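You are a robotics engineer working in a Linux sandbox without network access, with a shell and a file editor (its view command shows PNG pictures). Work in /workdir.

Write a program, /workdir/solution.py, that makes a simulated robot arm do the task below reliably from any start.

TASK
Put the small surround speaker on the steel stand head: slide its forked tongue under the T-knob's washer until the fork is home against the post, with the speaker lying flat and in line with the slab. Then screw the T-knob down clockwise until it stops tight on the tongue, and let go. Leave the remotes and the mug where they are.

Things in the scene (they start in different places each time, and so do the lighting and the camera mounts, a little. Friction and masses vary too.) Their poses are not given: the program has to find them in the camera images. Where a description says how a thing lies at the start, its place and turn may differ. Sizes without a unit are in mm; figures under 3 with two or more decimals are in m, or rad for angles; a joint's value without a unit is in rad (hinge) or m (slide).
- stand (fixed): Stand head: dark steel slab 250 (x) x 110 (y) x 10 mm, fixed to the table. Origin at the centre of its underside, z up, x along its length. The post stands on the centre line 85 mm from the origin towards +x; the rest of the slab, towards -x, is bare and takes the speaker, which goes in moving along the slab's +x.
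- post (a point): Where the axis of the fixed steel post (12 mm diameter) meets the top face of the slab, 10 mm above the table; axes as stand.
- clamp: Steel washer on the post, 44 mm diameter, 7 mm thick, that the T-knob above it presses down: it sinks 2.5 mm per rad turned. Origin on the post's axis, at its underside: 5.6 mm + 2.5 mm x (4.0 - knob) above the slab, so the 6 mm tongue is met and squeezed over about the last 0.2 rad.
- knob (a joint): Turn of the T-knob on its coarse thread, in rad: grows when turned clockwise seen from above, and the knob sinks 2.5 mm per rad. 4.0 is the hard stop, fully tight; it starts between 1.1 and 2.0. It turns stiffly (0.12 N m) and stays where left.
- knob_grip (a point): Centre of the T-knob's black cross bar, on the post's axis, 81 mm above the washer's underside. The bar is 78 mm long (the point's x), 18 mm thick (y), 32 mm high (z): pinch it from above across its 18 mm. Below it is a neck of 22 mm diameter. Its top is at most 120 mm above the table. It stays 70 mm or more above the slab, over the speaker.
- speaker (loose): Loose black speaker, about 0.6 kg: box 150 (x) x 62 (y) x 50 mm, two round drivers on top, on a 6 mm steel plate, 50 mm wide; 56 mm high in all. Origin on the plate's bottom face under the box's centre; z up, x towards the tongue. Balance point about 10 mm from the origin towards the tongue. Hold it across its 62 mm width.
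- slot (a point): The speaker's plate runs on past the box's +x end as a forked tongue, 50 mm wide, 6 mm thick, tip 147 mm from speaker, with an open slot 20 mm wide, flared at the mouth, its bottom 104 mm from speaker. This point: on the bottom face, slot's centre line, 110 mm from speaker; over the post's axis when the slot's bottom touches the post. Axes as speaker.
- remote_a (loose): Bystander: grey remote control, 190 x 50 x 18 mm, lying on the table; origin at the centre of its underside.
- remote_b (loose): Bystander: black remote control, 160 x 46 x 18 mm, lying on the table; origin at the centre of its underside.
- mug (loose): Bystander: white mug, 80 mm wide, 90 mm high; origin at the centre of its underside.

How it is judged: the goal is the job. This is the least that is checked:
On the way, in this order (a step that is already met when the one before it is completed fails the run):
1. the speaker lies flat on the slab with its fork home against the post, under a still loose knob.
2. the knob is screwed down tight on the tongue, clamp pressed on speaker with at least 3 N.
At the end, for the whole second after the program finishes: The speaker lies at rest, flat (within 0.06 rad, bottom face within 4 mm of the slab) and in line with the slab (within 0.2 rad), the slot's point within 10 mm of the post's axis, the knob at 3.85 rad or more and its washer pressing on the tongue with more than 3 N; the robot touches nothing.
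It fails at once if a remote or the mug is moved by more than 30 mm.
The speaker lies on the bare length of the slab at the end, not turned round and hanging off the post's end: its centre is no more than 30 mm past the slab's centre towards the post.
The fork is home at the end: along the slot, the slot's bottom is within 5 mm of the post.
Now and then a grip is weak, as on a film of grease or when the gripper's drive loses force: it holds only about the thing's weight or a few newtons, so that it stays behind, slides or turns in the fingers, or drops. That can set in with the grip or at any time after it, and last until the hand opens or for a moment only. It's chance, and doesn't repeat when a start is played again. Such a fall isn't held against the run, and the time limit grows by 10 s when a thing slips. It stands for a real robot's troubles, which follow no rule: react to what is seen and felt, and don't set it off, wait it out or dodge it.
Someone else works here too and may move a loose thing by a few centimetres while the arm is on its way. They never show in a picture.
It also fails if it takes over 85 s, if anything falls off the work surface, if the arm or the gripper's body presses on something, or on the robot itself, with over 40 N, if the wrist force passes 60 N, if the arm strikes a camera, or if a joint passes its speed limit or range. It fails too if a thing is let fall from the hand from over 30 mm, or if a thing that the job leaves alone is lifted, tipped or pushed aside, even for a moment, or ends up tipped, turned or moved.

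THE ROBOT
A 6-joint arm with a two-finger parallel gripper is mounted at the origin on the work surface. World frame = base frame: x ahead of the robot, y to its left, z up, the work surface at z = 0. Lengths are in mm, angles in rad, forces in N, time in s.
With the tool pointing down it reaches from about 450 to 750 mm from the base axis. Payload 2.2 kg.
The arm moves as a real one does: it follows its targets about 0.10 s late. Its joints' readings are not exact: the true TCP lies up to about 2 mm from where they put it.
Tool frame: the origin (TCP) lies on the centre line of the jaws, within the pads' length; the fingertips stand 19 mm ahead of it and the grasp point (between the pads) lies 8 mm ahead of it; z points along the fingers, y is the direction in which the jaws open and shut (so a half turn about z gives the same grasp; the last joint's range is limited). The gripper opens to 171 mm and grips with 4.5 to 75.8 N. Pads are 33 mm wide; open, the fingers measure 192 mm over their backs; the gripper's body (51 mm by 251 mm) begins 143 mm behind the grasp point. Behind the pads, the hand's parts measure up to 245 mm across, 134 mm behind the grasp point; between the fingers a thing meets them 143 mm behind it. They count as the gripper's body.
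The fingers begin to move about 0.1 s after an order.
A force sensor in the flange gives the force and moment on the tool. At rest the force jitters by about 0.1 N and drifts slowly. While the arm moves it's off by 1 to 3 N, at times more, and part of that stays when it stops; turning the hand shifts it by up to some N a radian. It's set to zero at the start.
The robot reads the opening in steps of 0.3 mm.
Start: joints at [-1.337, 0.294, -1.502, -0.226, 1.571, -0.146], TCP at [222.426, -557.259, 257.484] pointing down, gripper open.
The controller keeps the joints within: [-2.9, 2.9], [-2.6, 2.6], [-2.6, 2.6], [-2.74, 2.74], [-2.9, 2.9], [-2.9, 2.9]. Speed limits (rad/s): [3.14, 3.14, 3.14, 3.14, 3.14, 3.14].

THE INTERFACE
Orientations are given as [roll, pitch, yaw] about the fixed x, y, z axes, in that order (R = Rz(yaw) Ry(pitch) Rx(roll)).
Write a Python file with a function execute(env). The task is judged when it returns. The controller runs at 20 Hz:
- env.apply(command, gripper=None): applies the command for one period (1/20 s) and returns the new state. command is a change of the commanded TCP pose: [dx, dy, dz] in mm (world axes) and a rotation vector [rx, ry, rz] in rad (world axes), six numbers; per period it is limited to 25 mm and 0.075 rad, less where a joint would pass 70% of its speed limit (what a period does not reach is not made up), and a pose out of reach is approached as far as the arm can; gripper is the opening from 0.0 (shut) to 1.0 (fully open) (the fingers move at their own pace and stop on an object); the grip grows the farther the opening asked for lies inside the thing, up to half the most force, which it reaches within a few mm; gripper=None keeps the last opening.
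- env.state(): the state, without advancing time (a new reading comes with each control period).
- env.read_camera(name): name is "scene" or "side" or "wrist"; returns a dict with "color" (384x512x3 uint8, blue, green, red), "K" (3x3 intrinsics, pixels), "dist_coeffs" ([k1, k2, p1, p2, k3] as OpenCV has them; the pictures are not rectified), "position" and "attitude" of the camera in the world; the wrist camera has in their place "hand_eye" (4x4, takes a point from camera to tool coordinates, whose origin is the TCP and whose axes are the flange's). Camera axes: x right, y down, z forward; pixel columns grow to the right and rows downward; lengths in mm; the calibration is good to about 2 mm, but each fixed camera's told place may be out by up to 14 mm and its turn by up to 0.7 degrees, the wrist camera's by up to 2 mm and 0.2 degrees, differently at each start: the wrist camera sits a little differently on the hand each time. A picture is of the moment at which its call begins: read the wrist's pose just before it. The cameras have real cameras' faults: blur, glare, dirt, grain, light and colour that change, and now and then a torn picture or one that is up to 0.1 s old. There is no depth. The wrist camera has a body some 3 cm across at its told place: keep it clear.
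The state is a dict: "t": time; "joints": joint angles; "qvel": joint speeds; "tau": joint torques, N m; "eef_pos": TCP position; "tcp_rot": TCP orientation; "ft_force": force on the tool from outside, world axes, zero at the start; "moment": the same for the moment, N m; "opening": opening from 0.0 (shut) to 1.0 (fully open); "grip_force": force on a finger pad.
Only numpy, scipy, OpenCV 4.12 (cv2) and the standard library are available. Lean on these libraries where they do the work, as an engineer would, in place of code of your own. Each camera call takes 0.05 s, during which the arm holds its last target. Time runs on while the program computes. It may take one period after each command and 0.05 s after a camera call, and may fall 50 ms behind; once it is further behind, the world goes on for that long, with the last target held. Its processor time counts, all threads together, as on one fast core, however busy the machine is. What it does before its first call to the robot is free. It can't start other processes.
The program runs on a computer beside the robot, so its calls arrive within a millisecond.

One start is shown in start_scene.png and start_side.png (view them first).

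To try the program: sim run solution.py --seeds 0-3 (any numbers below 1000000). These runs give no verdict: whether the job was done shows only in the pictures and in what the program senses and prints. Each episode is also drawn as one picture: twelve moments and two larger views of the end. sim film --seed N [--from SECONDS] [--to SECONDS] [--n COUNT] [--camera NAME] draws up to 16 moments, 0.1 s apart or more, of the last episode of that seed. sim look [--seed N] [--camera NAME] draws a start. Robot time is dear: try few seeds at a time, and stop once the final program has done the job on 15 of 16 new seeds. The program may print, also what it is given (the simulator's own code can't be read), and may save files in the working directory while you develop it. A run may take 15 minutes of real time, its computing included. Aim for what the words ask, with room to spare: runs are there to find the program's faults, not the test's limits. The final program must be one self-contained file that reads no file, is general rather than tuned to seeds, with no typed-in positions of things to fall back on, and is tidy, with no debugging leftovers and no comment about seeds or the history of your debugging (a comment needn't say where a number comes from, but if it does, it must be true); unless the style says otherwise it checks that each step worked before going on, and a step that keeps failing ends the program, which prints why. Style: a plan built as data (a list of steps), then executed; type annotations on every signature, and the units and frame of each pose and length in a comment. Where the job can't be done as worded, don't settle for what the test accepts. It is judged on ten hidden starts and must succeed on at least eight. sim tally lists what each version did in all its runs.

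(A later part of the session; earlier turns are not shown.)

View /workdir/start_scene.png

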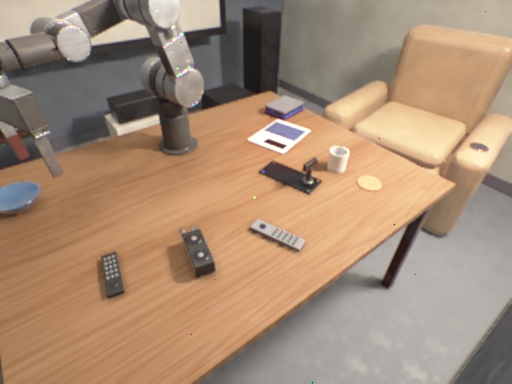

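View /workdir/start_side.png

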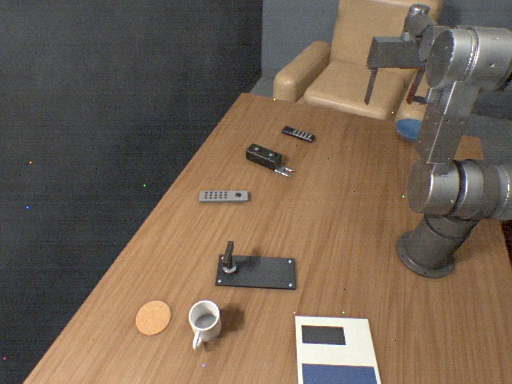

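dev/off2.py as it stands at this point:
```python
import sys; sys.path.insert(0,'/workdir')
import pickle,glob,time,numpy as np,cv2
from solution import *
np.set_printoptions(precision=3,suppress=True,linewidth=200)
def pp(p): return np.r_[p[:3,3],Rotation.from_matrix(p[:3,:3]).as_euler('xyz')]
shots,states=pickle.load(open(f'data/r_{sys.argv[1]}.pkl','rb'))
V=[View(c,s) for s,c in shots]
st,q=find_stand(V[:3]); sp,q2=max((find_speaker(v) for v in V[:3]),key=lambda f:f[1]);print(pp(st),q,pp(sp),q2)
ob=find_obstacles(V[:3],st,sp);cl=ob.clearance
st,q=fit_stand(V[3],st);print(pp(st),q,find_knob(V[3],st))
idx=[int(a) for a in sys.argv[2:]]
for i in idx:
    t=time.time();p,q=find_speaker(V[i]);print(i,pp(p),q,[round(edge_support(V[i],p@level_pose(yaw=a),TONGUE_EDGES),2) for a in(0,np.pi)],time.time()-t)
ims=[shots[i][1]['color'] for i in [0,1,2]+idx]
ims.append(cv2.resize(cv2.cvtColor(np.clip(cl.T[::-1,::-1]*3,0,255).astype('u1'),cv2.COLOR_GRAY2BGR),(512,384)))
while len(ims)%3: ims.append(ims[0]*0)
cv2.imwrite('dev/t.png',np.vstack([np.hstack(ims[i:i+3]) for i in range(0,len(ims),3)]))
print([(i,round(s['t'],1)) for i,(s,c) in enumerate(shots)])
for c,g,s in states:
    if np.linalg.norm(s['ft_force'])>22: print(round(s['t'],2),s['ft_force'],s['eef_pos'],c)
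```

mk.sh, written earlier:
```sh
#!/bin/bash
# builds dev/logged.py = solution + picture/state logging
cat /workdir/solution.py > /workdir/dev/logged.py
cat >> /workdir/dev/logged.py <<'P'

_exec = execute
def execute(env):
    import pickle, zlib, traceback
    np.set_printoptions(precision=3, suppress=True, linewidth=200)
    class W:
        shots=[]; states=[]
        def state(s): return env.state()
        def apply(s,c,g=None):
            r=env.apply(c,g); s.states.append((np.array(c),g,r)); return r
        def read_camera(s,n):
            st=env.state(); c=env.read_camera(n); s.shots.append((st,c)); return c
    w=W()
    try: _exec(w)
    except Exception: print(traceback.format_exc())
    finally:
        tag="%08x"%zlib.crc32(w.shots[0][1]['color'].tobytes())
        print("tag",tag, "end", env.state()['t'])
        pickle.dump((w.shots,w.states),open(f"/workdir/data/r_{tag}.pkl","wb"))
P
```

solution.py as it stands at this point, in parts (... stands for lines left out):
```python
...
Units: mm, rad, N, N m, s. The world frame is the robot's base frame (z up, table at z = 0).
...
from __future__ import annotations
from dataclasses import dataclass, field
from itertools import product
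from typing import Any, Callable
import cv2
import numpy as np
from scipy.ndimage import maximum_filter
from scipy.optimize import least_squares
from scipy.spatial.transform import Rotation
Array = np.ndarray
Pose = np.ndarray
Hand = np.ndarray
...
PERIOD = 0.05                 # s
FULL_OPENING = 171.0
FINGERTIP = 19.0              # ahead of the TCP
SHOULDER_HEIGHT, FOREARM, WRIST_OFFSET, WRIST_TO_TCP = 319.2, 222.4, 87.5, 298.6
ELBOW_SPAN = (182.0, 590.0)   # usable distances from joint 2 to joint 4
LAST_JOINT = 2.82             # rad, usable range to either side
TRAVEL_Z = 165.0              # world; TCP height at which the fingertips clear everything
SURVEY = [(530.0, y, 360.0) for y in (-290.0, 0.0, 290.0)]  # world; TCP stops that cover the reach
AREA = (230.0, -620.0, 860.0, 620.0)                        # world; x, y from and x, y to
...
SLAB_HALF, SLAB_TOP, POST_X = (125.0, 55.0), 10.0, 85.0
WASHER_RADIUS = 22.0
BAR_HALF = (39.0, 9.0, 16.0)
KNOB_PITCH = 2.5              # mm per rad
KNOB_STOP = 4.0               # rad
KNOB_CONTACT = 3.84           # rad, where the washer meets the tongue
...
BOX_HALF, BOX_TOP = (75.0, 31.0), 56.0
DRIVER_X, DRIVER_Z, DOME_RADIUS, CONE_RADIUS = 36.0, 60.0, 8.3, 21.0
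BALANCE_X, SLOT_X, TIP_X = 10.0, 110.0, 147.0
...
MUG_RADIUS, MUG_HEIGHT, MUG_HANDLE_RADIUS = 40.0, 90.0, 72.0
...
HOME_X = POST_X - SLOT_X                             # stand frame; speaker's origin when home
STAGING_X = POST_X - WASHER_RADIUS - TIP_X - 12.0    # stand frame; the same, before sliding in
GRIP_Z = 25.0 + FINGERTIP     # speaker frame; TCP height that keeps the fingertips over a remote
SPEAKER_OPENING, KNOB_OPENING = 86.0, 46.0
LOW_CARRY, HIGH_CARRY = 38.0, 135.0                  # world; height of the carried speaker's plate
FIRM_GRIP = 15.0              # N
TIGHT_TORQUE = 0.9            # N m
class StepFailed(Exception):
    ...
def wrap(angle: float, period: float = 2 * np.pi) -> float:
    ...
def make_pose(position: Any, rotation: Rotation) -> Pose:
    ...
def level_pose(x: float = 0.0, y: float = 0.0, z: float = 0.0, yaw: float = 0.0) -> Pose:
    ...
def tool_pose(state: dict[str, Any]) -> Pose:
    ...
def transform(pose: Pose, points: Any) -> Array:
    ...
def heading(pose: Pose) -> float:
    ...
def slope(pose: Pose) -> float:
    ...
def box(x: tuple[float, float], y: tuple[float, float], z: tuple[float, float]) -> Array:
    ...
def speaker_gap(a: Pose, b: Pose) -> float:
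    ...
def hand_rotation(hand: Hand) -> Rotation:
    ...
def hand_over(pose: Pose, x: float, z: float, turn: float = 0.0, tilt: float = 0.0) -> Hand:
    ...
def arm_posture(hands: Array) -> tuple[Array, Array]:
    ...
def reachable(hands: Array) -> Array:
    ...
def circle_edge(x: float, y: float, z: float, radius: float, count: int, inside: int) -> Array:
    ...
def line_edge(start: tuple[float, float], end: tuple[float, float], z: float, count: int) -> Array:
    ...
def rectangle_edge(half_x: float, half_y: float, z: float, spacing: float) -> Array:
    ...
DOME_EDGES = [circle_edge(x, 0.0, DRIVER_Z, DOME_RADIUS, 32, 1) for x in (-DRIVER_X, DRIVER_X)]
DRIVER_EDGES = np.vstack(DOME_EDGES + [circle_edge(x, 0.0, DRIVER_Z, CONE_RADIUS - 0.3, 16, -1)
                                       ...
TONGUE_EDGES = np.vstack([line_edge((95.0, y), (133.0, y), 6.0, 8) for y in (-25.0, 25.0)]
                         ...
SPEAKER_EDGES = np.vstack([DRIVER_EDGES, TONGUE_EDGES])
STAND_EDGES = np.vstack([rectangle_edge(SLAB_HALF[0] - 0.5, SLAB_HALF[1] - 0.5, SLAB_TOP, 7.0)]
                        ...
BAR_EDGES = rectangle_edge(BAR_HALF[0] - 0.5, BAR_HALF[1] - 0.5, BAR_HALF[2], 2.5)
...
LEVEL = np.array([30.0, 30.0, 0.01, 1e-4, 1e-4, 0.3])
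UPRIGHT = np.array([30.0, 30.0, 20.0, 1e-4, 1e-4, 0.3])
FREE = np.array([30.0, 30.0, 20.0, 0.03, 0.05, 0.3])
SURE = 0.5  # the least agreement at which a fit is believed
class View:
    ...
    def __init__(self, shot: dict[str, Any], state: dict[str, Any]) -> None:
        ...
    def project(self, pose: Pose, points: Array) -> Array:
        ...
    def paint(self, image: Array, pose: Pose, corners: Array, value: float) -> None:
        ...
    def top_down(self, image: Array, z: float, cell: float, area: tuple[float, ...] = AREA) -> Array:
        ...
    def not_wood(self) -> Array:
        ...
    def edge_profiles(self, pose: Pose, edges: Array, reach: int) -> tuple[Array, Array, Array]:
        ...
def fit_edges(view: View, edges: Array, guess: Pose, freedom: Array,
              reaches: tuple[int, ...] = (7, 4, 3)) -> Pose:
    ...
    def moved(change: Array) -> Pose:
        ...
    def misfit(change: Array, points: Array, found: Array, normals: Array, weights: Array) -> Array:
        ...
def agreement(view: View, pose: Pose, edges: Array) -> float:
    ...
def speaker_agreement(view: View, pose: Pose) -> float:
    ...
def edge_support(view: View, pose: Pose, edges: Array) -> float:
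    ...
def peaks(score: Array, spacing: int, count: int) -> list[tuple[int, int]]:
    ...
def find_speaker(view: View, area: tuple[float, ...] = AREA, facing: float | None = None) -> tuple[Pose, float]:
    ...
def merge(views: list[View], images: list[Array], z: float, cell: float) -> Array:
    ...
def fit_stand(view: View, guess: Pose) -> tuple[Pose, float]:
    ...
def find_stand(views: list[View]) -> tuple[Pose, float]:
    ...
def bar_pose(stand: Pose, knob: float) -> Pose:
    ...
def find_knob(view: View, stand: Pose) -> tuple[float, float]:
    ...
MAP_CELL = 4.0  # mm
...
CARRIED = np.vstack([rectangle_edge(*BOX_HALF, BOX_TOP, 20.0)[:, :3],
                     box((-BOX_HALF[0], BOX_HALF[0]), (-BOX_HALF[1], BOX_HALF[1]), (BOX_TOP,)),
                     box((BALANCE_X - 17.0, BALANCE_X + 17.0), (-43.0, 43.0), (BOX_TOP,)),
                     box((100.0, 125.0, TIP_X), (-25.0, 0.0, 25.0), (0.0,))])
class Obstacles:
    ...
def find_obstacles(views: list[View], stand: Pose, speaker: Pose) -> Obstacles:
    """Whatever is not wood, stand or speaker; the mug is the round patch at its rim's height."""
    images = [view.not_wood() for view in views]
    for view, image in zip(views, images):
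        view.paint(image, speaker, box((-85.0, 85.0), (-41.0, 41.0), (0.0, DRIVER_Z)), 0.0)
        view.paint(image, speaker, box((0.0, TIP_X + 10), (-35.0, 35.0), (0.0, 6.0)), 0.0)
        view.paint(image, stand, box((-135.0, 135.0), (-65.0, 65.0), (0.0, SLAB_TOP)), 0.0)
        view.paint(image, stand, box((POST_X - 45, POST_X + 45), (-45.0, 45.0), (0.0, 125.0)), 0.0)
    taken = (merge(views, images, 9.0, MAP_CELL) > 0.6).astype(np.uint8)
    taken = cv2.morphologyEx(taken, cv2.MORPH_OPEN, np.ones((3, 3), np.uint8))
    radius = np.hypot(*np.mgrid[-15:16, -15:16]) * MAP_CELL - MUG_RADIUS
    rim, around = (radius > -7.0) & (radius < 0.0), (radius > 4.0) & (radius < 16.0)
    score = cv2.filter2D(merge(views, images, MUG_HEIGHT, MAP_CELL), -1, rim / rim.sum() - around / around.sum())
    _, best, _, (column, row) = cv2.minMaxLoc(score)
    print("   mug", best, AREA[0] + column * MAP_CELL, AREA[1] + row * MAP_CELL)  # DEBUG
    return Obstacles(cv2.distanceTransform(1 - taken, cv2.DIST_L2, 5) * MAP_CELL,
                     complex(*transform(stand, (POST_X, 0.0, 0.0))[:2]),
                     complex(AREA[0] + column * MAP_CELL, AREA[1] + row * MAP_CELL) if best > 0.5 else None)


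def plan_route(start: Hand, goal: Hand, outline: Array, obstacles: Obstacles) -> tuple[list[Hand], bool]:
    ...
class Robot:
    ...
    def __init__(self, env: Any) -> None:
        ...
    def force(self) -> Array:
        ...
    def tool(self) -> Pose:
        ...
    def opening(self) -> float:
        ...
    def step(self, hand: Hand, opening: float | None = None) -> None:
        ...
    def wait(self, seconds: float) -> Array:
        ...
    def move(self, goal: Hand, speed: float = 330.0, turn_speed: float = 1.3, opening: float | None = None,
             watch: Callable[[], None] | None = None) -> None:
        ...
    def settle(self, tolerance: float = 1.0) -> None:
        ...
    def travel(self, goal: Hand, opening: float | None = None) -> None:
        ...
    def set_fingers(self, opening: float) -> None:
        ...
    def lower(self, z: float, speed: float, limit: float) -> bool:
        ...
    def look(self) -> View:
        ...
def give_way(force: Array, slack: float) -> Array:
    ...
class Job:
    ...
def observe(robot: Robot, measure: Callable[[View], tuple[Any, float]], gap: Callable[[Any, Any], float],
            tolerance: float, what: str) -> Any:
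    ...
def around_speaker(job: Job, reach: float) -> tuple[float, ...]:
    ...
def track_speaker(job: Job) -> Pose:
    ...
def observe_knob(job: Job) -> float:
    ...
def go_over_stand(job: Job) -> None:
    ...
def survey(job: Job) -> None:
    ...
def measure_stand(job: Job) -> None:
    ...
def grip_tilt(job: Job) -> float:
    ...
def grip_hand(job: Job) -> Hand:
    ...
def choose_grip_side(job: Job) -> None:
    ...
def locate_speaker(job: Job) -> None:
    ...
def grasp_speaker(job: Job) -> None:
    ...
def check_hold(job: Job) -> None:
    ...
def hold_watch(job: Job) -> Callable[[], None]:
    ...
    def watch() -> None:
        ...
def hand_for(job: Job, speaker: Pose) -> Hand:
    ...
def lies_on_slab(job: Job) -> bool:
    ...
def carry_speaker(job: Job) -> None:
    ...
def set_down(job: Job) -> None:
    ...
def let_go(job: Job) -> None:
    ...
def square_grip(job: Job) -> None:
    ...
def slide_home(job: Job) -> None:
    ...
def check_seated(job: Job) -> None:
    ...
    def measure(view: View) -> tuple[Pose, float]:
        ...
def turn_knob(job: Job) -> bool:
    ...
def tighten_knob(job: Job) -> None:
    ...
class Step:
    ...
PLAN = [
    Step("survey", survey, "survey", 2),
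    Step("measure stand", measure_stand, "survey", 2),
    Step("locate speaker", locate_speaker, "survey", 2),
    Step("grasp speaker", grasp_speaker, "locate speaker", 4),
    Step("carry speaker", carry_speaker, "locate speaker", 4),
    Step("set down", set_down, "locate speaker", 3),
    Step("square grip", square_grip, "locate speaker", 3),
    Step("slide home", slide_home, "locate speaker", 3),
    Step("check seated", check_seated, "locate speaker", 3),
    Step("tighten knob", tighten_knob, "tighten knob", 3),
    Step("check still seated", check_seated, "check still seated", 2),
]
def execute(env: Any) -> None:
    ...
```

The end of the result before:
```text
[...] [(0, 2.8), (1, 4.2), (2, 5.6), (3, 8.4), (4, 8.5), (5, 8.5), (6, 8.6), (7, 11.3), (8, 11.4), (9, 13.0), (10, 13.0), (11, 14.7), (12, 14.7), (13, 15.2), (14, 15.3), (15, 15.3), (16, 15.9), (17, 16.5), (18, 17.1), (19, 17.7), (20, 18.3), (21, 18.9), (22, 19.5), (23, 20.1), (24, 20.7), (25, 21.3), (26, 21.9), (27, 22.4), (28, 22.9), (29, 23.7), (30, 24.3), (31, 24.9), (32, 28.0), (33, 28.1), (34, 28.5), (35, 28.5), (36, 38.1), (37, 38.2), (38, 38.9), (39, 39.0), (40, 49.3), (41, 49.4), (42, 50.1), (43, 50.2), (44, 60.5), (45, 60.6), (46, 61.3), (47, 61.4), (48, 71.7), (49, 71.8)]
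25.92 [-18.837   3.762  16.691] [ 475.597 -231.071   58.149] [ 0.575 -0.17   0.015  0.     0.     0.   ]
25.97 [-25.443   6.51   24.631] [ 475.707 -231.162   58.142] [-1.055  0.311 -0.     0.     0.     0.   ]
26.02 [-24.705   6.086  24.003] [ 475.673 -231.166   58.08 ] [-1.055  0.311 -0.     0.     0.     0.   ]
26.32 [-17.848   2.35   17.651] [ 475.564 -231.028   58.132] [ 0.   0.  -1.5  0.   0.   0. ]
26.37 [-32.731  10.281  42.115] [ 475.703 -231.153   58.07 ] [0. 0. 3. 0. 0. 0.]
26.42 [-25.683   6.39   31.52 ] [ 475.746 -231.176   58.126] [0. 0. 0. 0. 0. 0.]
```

```bash
cd /workdir; python3 - <<'E'
s=open('solution.py').read()
i=s.index("    radius = np.hypot(*np.mgrid[-15:16");j=s.index('    print("   mug"')
s=s[:i]+'''    ys, xs = np.mgrid[-15:16, -15:16] * MAP_CELL
    beyond, bearing = np.hypot(xs, ys) - MUG_RADIUS, np.arctan2(ys, xs)
    things, sectors = merge(views, images, MUG_HEIGHT, MAP_CELL), []
    for middle in np.arange(6) * np.pi / 3:
        sector = np.abs(wrap(bearing - middle)) < np.pi / 6
        rim, around = sector & (beyond > -8.0) & (beyond < 0.0), sector & (beyond > 4.0) & (beyond < 16.0)
        sectors.append(cv2.filter2D(things, -1, rim / rim.sum() - around / around.sum()))
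    _, best, _, (column, row) = cv2.minMaxLoc(np.sort(sectors, axis=0)[:3].mean(axis=0))  # by the worst half
'''+s[j:]
s=s.replace("if best > 0.5 else None","if best > 0.3 else None")
open('solution.py','w').write(s)
E
python3 dev/off2.py 97cce0c9 | grep mug; dev/mk.sh; sim run dev/logged.py --seeds 16,17,20 > dev/log.txt; grep -v -E "^ +(turn|slide|hold) " dev/log.txt
```

```text
   mug 0.42801401019096375 362.0 356.0
seed 16: ran (41.33 s, 0.38 s of it while the program computed)
  peaks (forces smoothed over 0.04 s; joint_speed as a share of its limit): {'wrist_N': 31.15, 'joint_speed': 0.53}; upsets: ['speaker was moved 20 mm at 9.1 s']
  printed:
    0.0 survey
       survey 0.7378048780487805 [549.521  61.928  -0.   ] -0.09513462411167867 1.0 [ 620.588 -260.153    1.55 ] 1.4808126544754134
       mug 0.5380828976631165 558.0 484.0
    6.05 measure stand
       obs stand 0.82 [549.519  62.484   0.      0.     -0.     -0.095]
       obs stand 0.84 [549.52   62.574  -0.      0.     -0.     -0.094]
       obs knob 0.42 1.826
       obs knob 0.39 1.828
       obs knob 0.61 1.874
       obs knob 0.58 1.861
    8.34 locate speaker
       obs speaker 1.0 [ 642.424 -266.15     1.755   -0.006   -0.007    1.482]
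       obs speaker 1.0 [ 642.483 -266.184    1.686   -0.007   -0.006    1.482]
    10.64 grasp speaker
       obs speaker 1.0 [ 641.767 -265.956    1.374    0.002   -0.001    1.481]
       obs speaker 1.0 [ 641.904 -266.057    1.561    0.001   -0.001    1.481]
       obs speaker 1.0 [ 641.992 -265.715    2.088    0.001   -0.001    1.479]
       obs speaker 1.0 [ 641.921 -265.694    2.17     0.002   -0.       1.479]
       grip 61.65357017850892 37.89889991283417 [1.117 7.897 1.246]
       obs speaker 1.0 [ 640.869 -265.433    1.786    0.004   -0.002    1.48 ]
       obs speaker 1.0 [ 640.999 -265.543    2.134    0.003    0.001    1.481]
    14.59 carry speaker
       room 12.23163709218801 12.23163709218801 True
       route [[642.8, -256.1, 81.44, 1.48, 0.0], [433.01, 26.83, 81.44, 1.48, 0.0], [433.01, 26.83, 81.44, -0.09, 0.0], [463.22, 69.77, 81.44, -0.09, 0.0]] True
    21.44 set down
       down [3.812 2.102 2.822] [464.806  69.684  54.969] [463.22   69.767  54.172  -0.095   0.   ]
    22.49 square grip
    22.49 slide home
    27.29 check seated
       obs speaker 1.0 [524.676  64.416  11.075   0.      0.     -0.095]
       obs speaker 1.0 [524.358  64.457  10.853   0.      0.     -0.095]
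       seated -0.2278031380392065 -0.6172856506147498 0.8528731223903705 -0.00118642119424752
    29.69 tighten knob
       obs knob 0.69 1.868
       obs knob 0.74 1.867
       obs knob 0.64 3.857
       obs knob 0.6 3.855
    39.49 check still seated
       obs speaker 1.0 [524.412  64.392  11.008   0.      0.     -0.095]
       obs speaker 1.0 [524.345  64.427  10.871   0.      0.     -0.096]
       seated -0.2384038967744715 -0.6837539555238143 0.8708214282482292 -0.0015093539939294068
    Done: the speaker is seated and the knob is tight at 3.85 rad.
    tag 66097129 end 39.9417
seed 17: ran (45.0 s, 0.4 s of it while the program computed)
  peaks (forces smoothed over 0.04 s; joint_speed as a share of its limit): {'wrist_N': 26.32, 'joint_speed': 0.43}
  printed:
    0.0 survey
       survey 0.9085365853658537 [ 539.163 -203.94    -0.   ] -0.08148754468797915 1.0 [478.191 245.558   0.457] 2.992546584276801
       mug 0.8106212615966797 454.0 444.0
    6.05 measure stand
       obs stand 0.92 [ 537.839 -203.272   -0.      -0.      -0.      -0.085]
       obs stand 0.88 [ 537.134 -203.217   -0.      -0.      -0.      -0.085]
       obs knob 0.81 1.11
       obs knob 0.76 1.11
    9.29 locate speaker
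       obs speaker 1.0 [478.844 244.059   1.642   0.     -0.001   2.994]
       obs speaker 1.0 [478.857 244.034   1.654   0.001  -0.001   2.994]
    13.29 grasp speaker
       obs speaker 1.0 [478.009 243.792   1.613  -0.     -0.      2.994]
       obs speaker 1.0 [478.673 243.679   1.719   0.002   0.002   2.995]
       obs speaker 1.0 [478.695 243.661   1.528   0.002   0.002   2.996]
       obs speaker 1.0 [478.669 243.933   1.844  -0.003   0.003   2.994]
       grip 61.65357017850892 37.89629638195038 [ 2.123 -3.1    2.147]
       obs speaker 1.0 [478.316 242.758   1.346   0.001   0.      2.995]
       obs speaker 1.0 [478.379 243.25    1.754  -0.008   0.002   2.992]
    17.19 carry speaker
       room 13.879281641352527 13.879281641352527 True
       route [[468.78, 245.14, 81.96, 2.99, 0.0], [400.1, -95.45, 81.96, -0.08, 0.0], [400.1, -95.45, 81.96, -0.08, 0.0], [451.41, -196.05, 81.96, -0.08, 0.0]] True
    23.85 set down
       down [-0.551 -1.955  0.017] [ 452.393 -197.351   55.476] [ 451.413 -196.047   55.075   -0.083    0.   ]
    24.85 square grip
    24.85 slide home
    29.7 check seated
       obs speaker 1.0 [ 511.724 -201.34    10.921   -0.      -0.      -0.084]
       obs speaker 1.0 [ 511.882 -201.452   11.137   -0.       0.      -0.084]
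       seated -0.3108026276601663 -0.21041579570038832 1.137358985047614 0.0016950594341686833
    32.05 tighten knob
       obs knob 0.71 1.109
       obs knob 0.74 1.11
       obs knob 0.75 3.862
       obs knob 0.72 3.862
    43.2 check still seated
       obs speaker 1.0 [ 511.973 -201.465   11.412   -0.      -0.      -0.083]
       obs speaker 1.0 [ 511.951 -201.432   11.35    -0.      -0.      -0.083]
       seated -0.24369227673084026 -0.10705490240760962 1.3502045550735513 0.0023954118646834946
    Done: the speaker is seated and the knob is tight at 3.86 rad.
    tag a3354743 end 43.65
seed 20: ran (51.08 s, 0.47 s of it while the program computed)
  peaks (forces smoothed over 0.04 s; joint_speed as a share of its limit): {'wrist_N': 22.46, 'joint_speed': 0.44}; upsets: ['speaker was moved 26 mm at 7.5 s']
  printed:
    0.0 survey
       survey 0.8902439024390244 [423.233 140.247   0.   ] 0.010440794091094913 1.0 [498.598 -69.794   2.902] -1.9736957581589645
       mug 0.5750420093536377 522.0 464.0
    6.05 measure stand
       obs stand 0.82 [424.141 139.42    0.      0.     -0.      0.011]
       obs stand 0.82 [423.726 139.367   0.      0.     -0.      0.011]
       obs knob 0.93 1.505
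       obs knob 0.9 1.504
    8.45 locate speaker
       obs speaker 1.0 [480.318 -52.747   1.192   0.003  -0.006  -1.978]
       obs speaker 1.0 [480.211 -52.67    1.149   0.003  -0.006  -1.978]
    11.2 grasp speaker
       obs speaker 1.0 [479.868 -53.111   1.695   0.005   0.001  -1.977]
       obs speaker 1.0 [479.931 -53.168   1.234   0.006  -0.002  -1.978]
       obs speaker 1.0 [479.71  -53.425   1.761   0.006  -0.     -1.978]
       obs speaker 1.0 [479.864 -53.491   2.594   0.004   0.003  -1.978]
       grip 61.65357017850892 37.89249300956726 [ 4.156 -1.124  1.388]
       obs speaker 1.0 [480.043 -53.547   2.098   0.007   0.002  -1.978]
       obs speaker 1.0 [480.091 -53.567   1.409   0.007  -0.002  -1.978]
    15.25 carry speaker
       room 11.491714049124276 11.491714049124276 True
       route [[475.97, -62.35, 81.82, -1.98, 0.18], [316.73, 117.71, 81.82, 0.01, 0.18], [316.73, 117.71, 81.82, 0.01, 0.18], [337.48, 137.77, 81.82, 0.01, 0.18]] True
    16.7 s, carry speaker: the speaker slipped in the fingers
    21.06 locate speaker
       obs speaker 1.0 [452.506 -23.25    0.726   0.002  -0.005  -1.645]
       obs speaker 1.0 [452.621 -23.228   0.757   0.004  -0.004  -1.644]
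    21.96 grasp speaker
       obs speaker 1.0 [452.374 -23.771   1.225   0.003  -0.     -1.645]
       obs speaker 1.0 [452.682 -23.661   0.986   0.008   0.     -1.644]
       obs speaker 1.0 [452.326 -23.943   1.209   0.003  -0.001  -1.645]
       obs speaker 1.0 [452.898 -23.881   0.997   0.013  -0.     -1.645]
       grip 61.65357017850892 37.889683842659 [ 2.573 -0.182  1.239]
       obs speaker 0.91 [452.991 -24.005   0.597   0.005  -0.004  -1.646]
       obs speaker 1.0 [452.959 -23.97    0.964   0.005  -0.001  -1.645]
    25.66 carry speaker
       room 11.496981968159346 11.496981968159346 True
       route [[451.95, -33.63, 82.01, -1.64, 0.18], [334.72, 52.09, 82.01, 0.01, 0.18], [334.72, 52.09, 82.01, 0.01, 0.18], [337.49, 137.81, 82.01, 0.01, 0.18]] True
    30.12 set down
       down [-4.158 -4.752  4.552] [339.087 137.944  54.394] [337.491 137.81   53.954   0.012   0.18 ]
    31.22 square grip
    31.22 slide home
    36.27 check seated
       obs speaker 1.0 [398.813 139.046  10.232   0.     -0.      0.012]
       obs speaker 1.0 [398.707 139.067  10.051   0.     -0.      0.012]
       seated -0.02161407925703429 0.10658332334249168 0.050952102045767944 0.001291005348200543
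    38.97 tighten knob
       obs knob 0.96 1.507
       obs knob 0.96 1.507
       obs knob 0.71 3.857
       obs knob 0.76 3.862
    49.27 check still seated
       obs speaker 1.0 [398.742 139.037  10.248   0.     -0.      0.013]
       obs speaker 1.0 [398.766 139.048  10.185   0.     -0.      0.013]
       seated 0.03755742425950359 0.1975691373955189 0.18484006342999848 0.0022882457063213503
    Done: the speaker is seated and the knob is tight at 3.86 rad.
    tag a9c61bda end 49.7167
seed 16 drawn, picture: /workdir/pics/film_7_16.png
seed 17 drawn, picture: /workdir/pics/film_7_17.png
seed 20 drawn, picture: /workdir/pics/film_7_20.png
3 run
```

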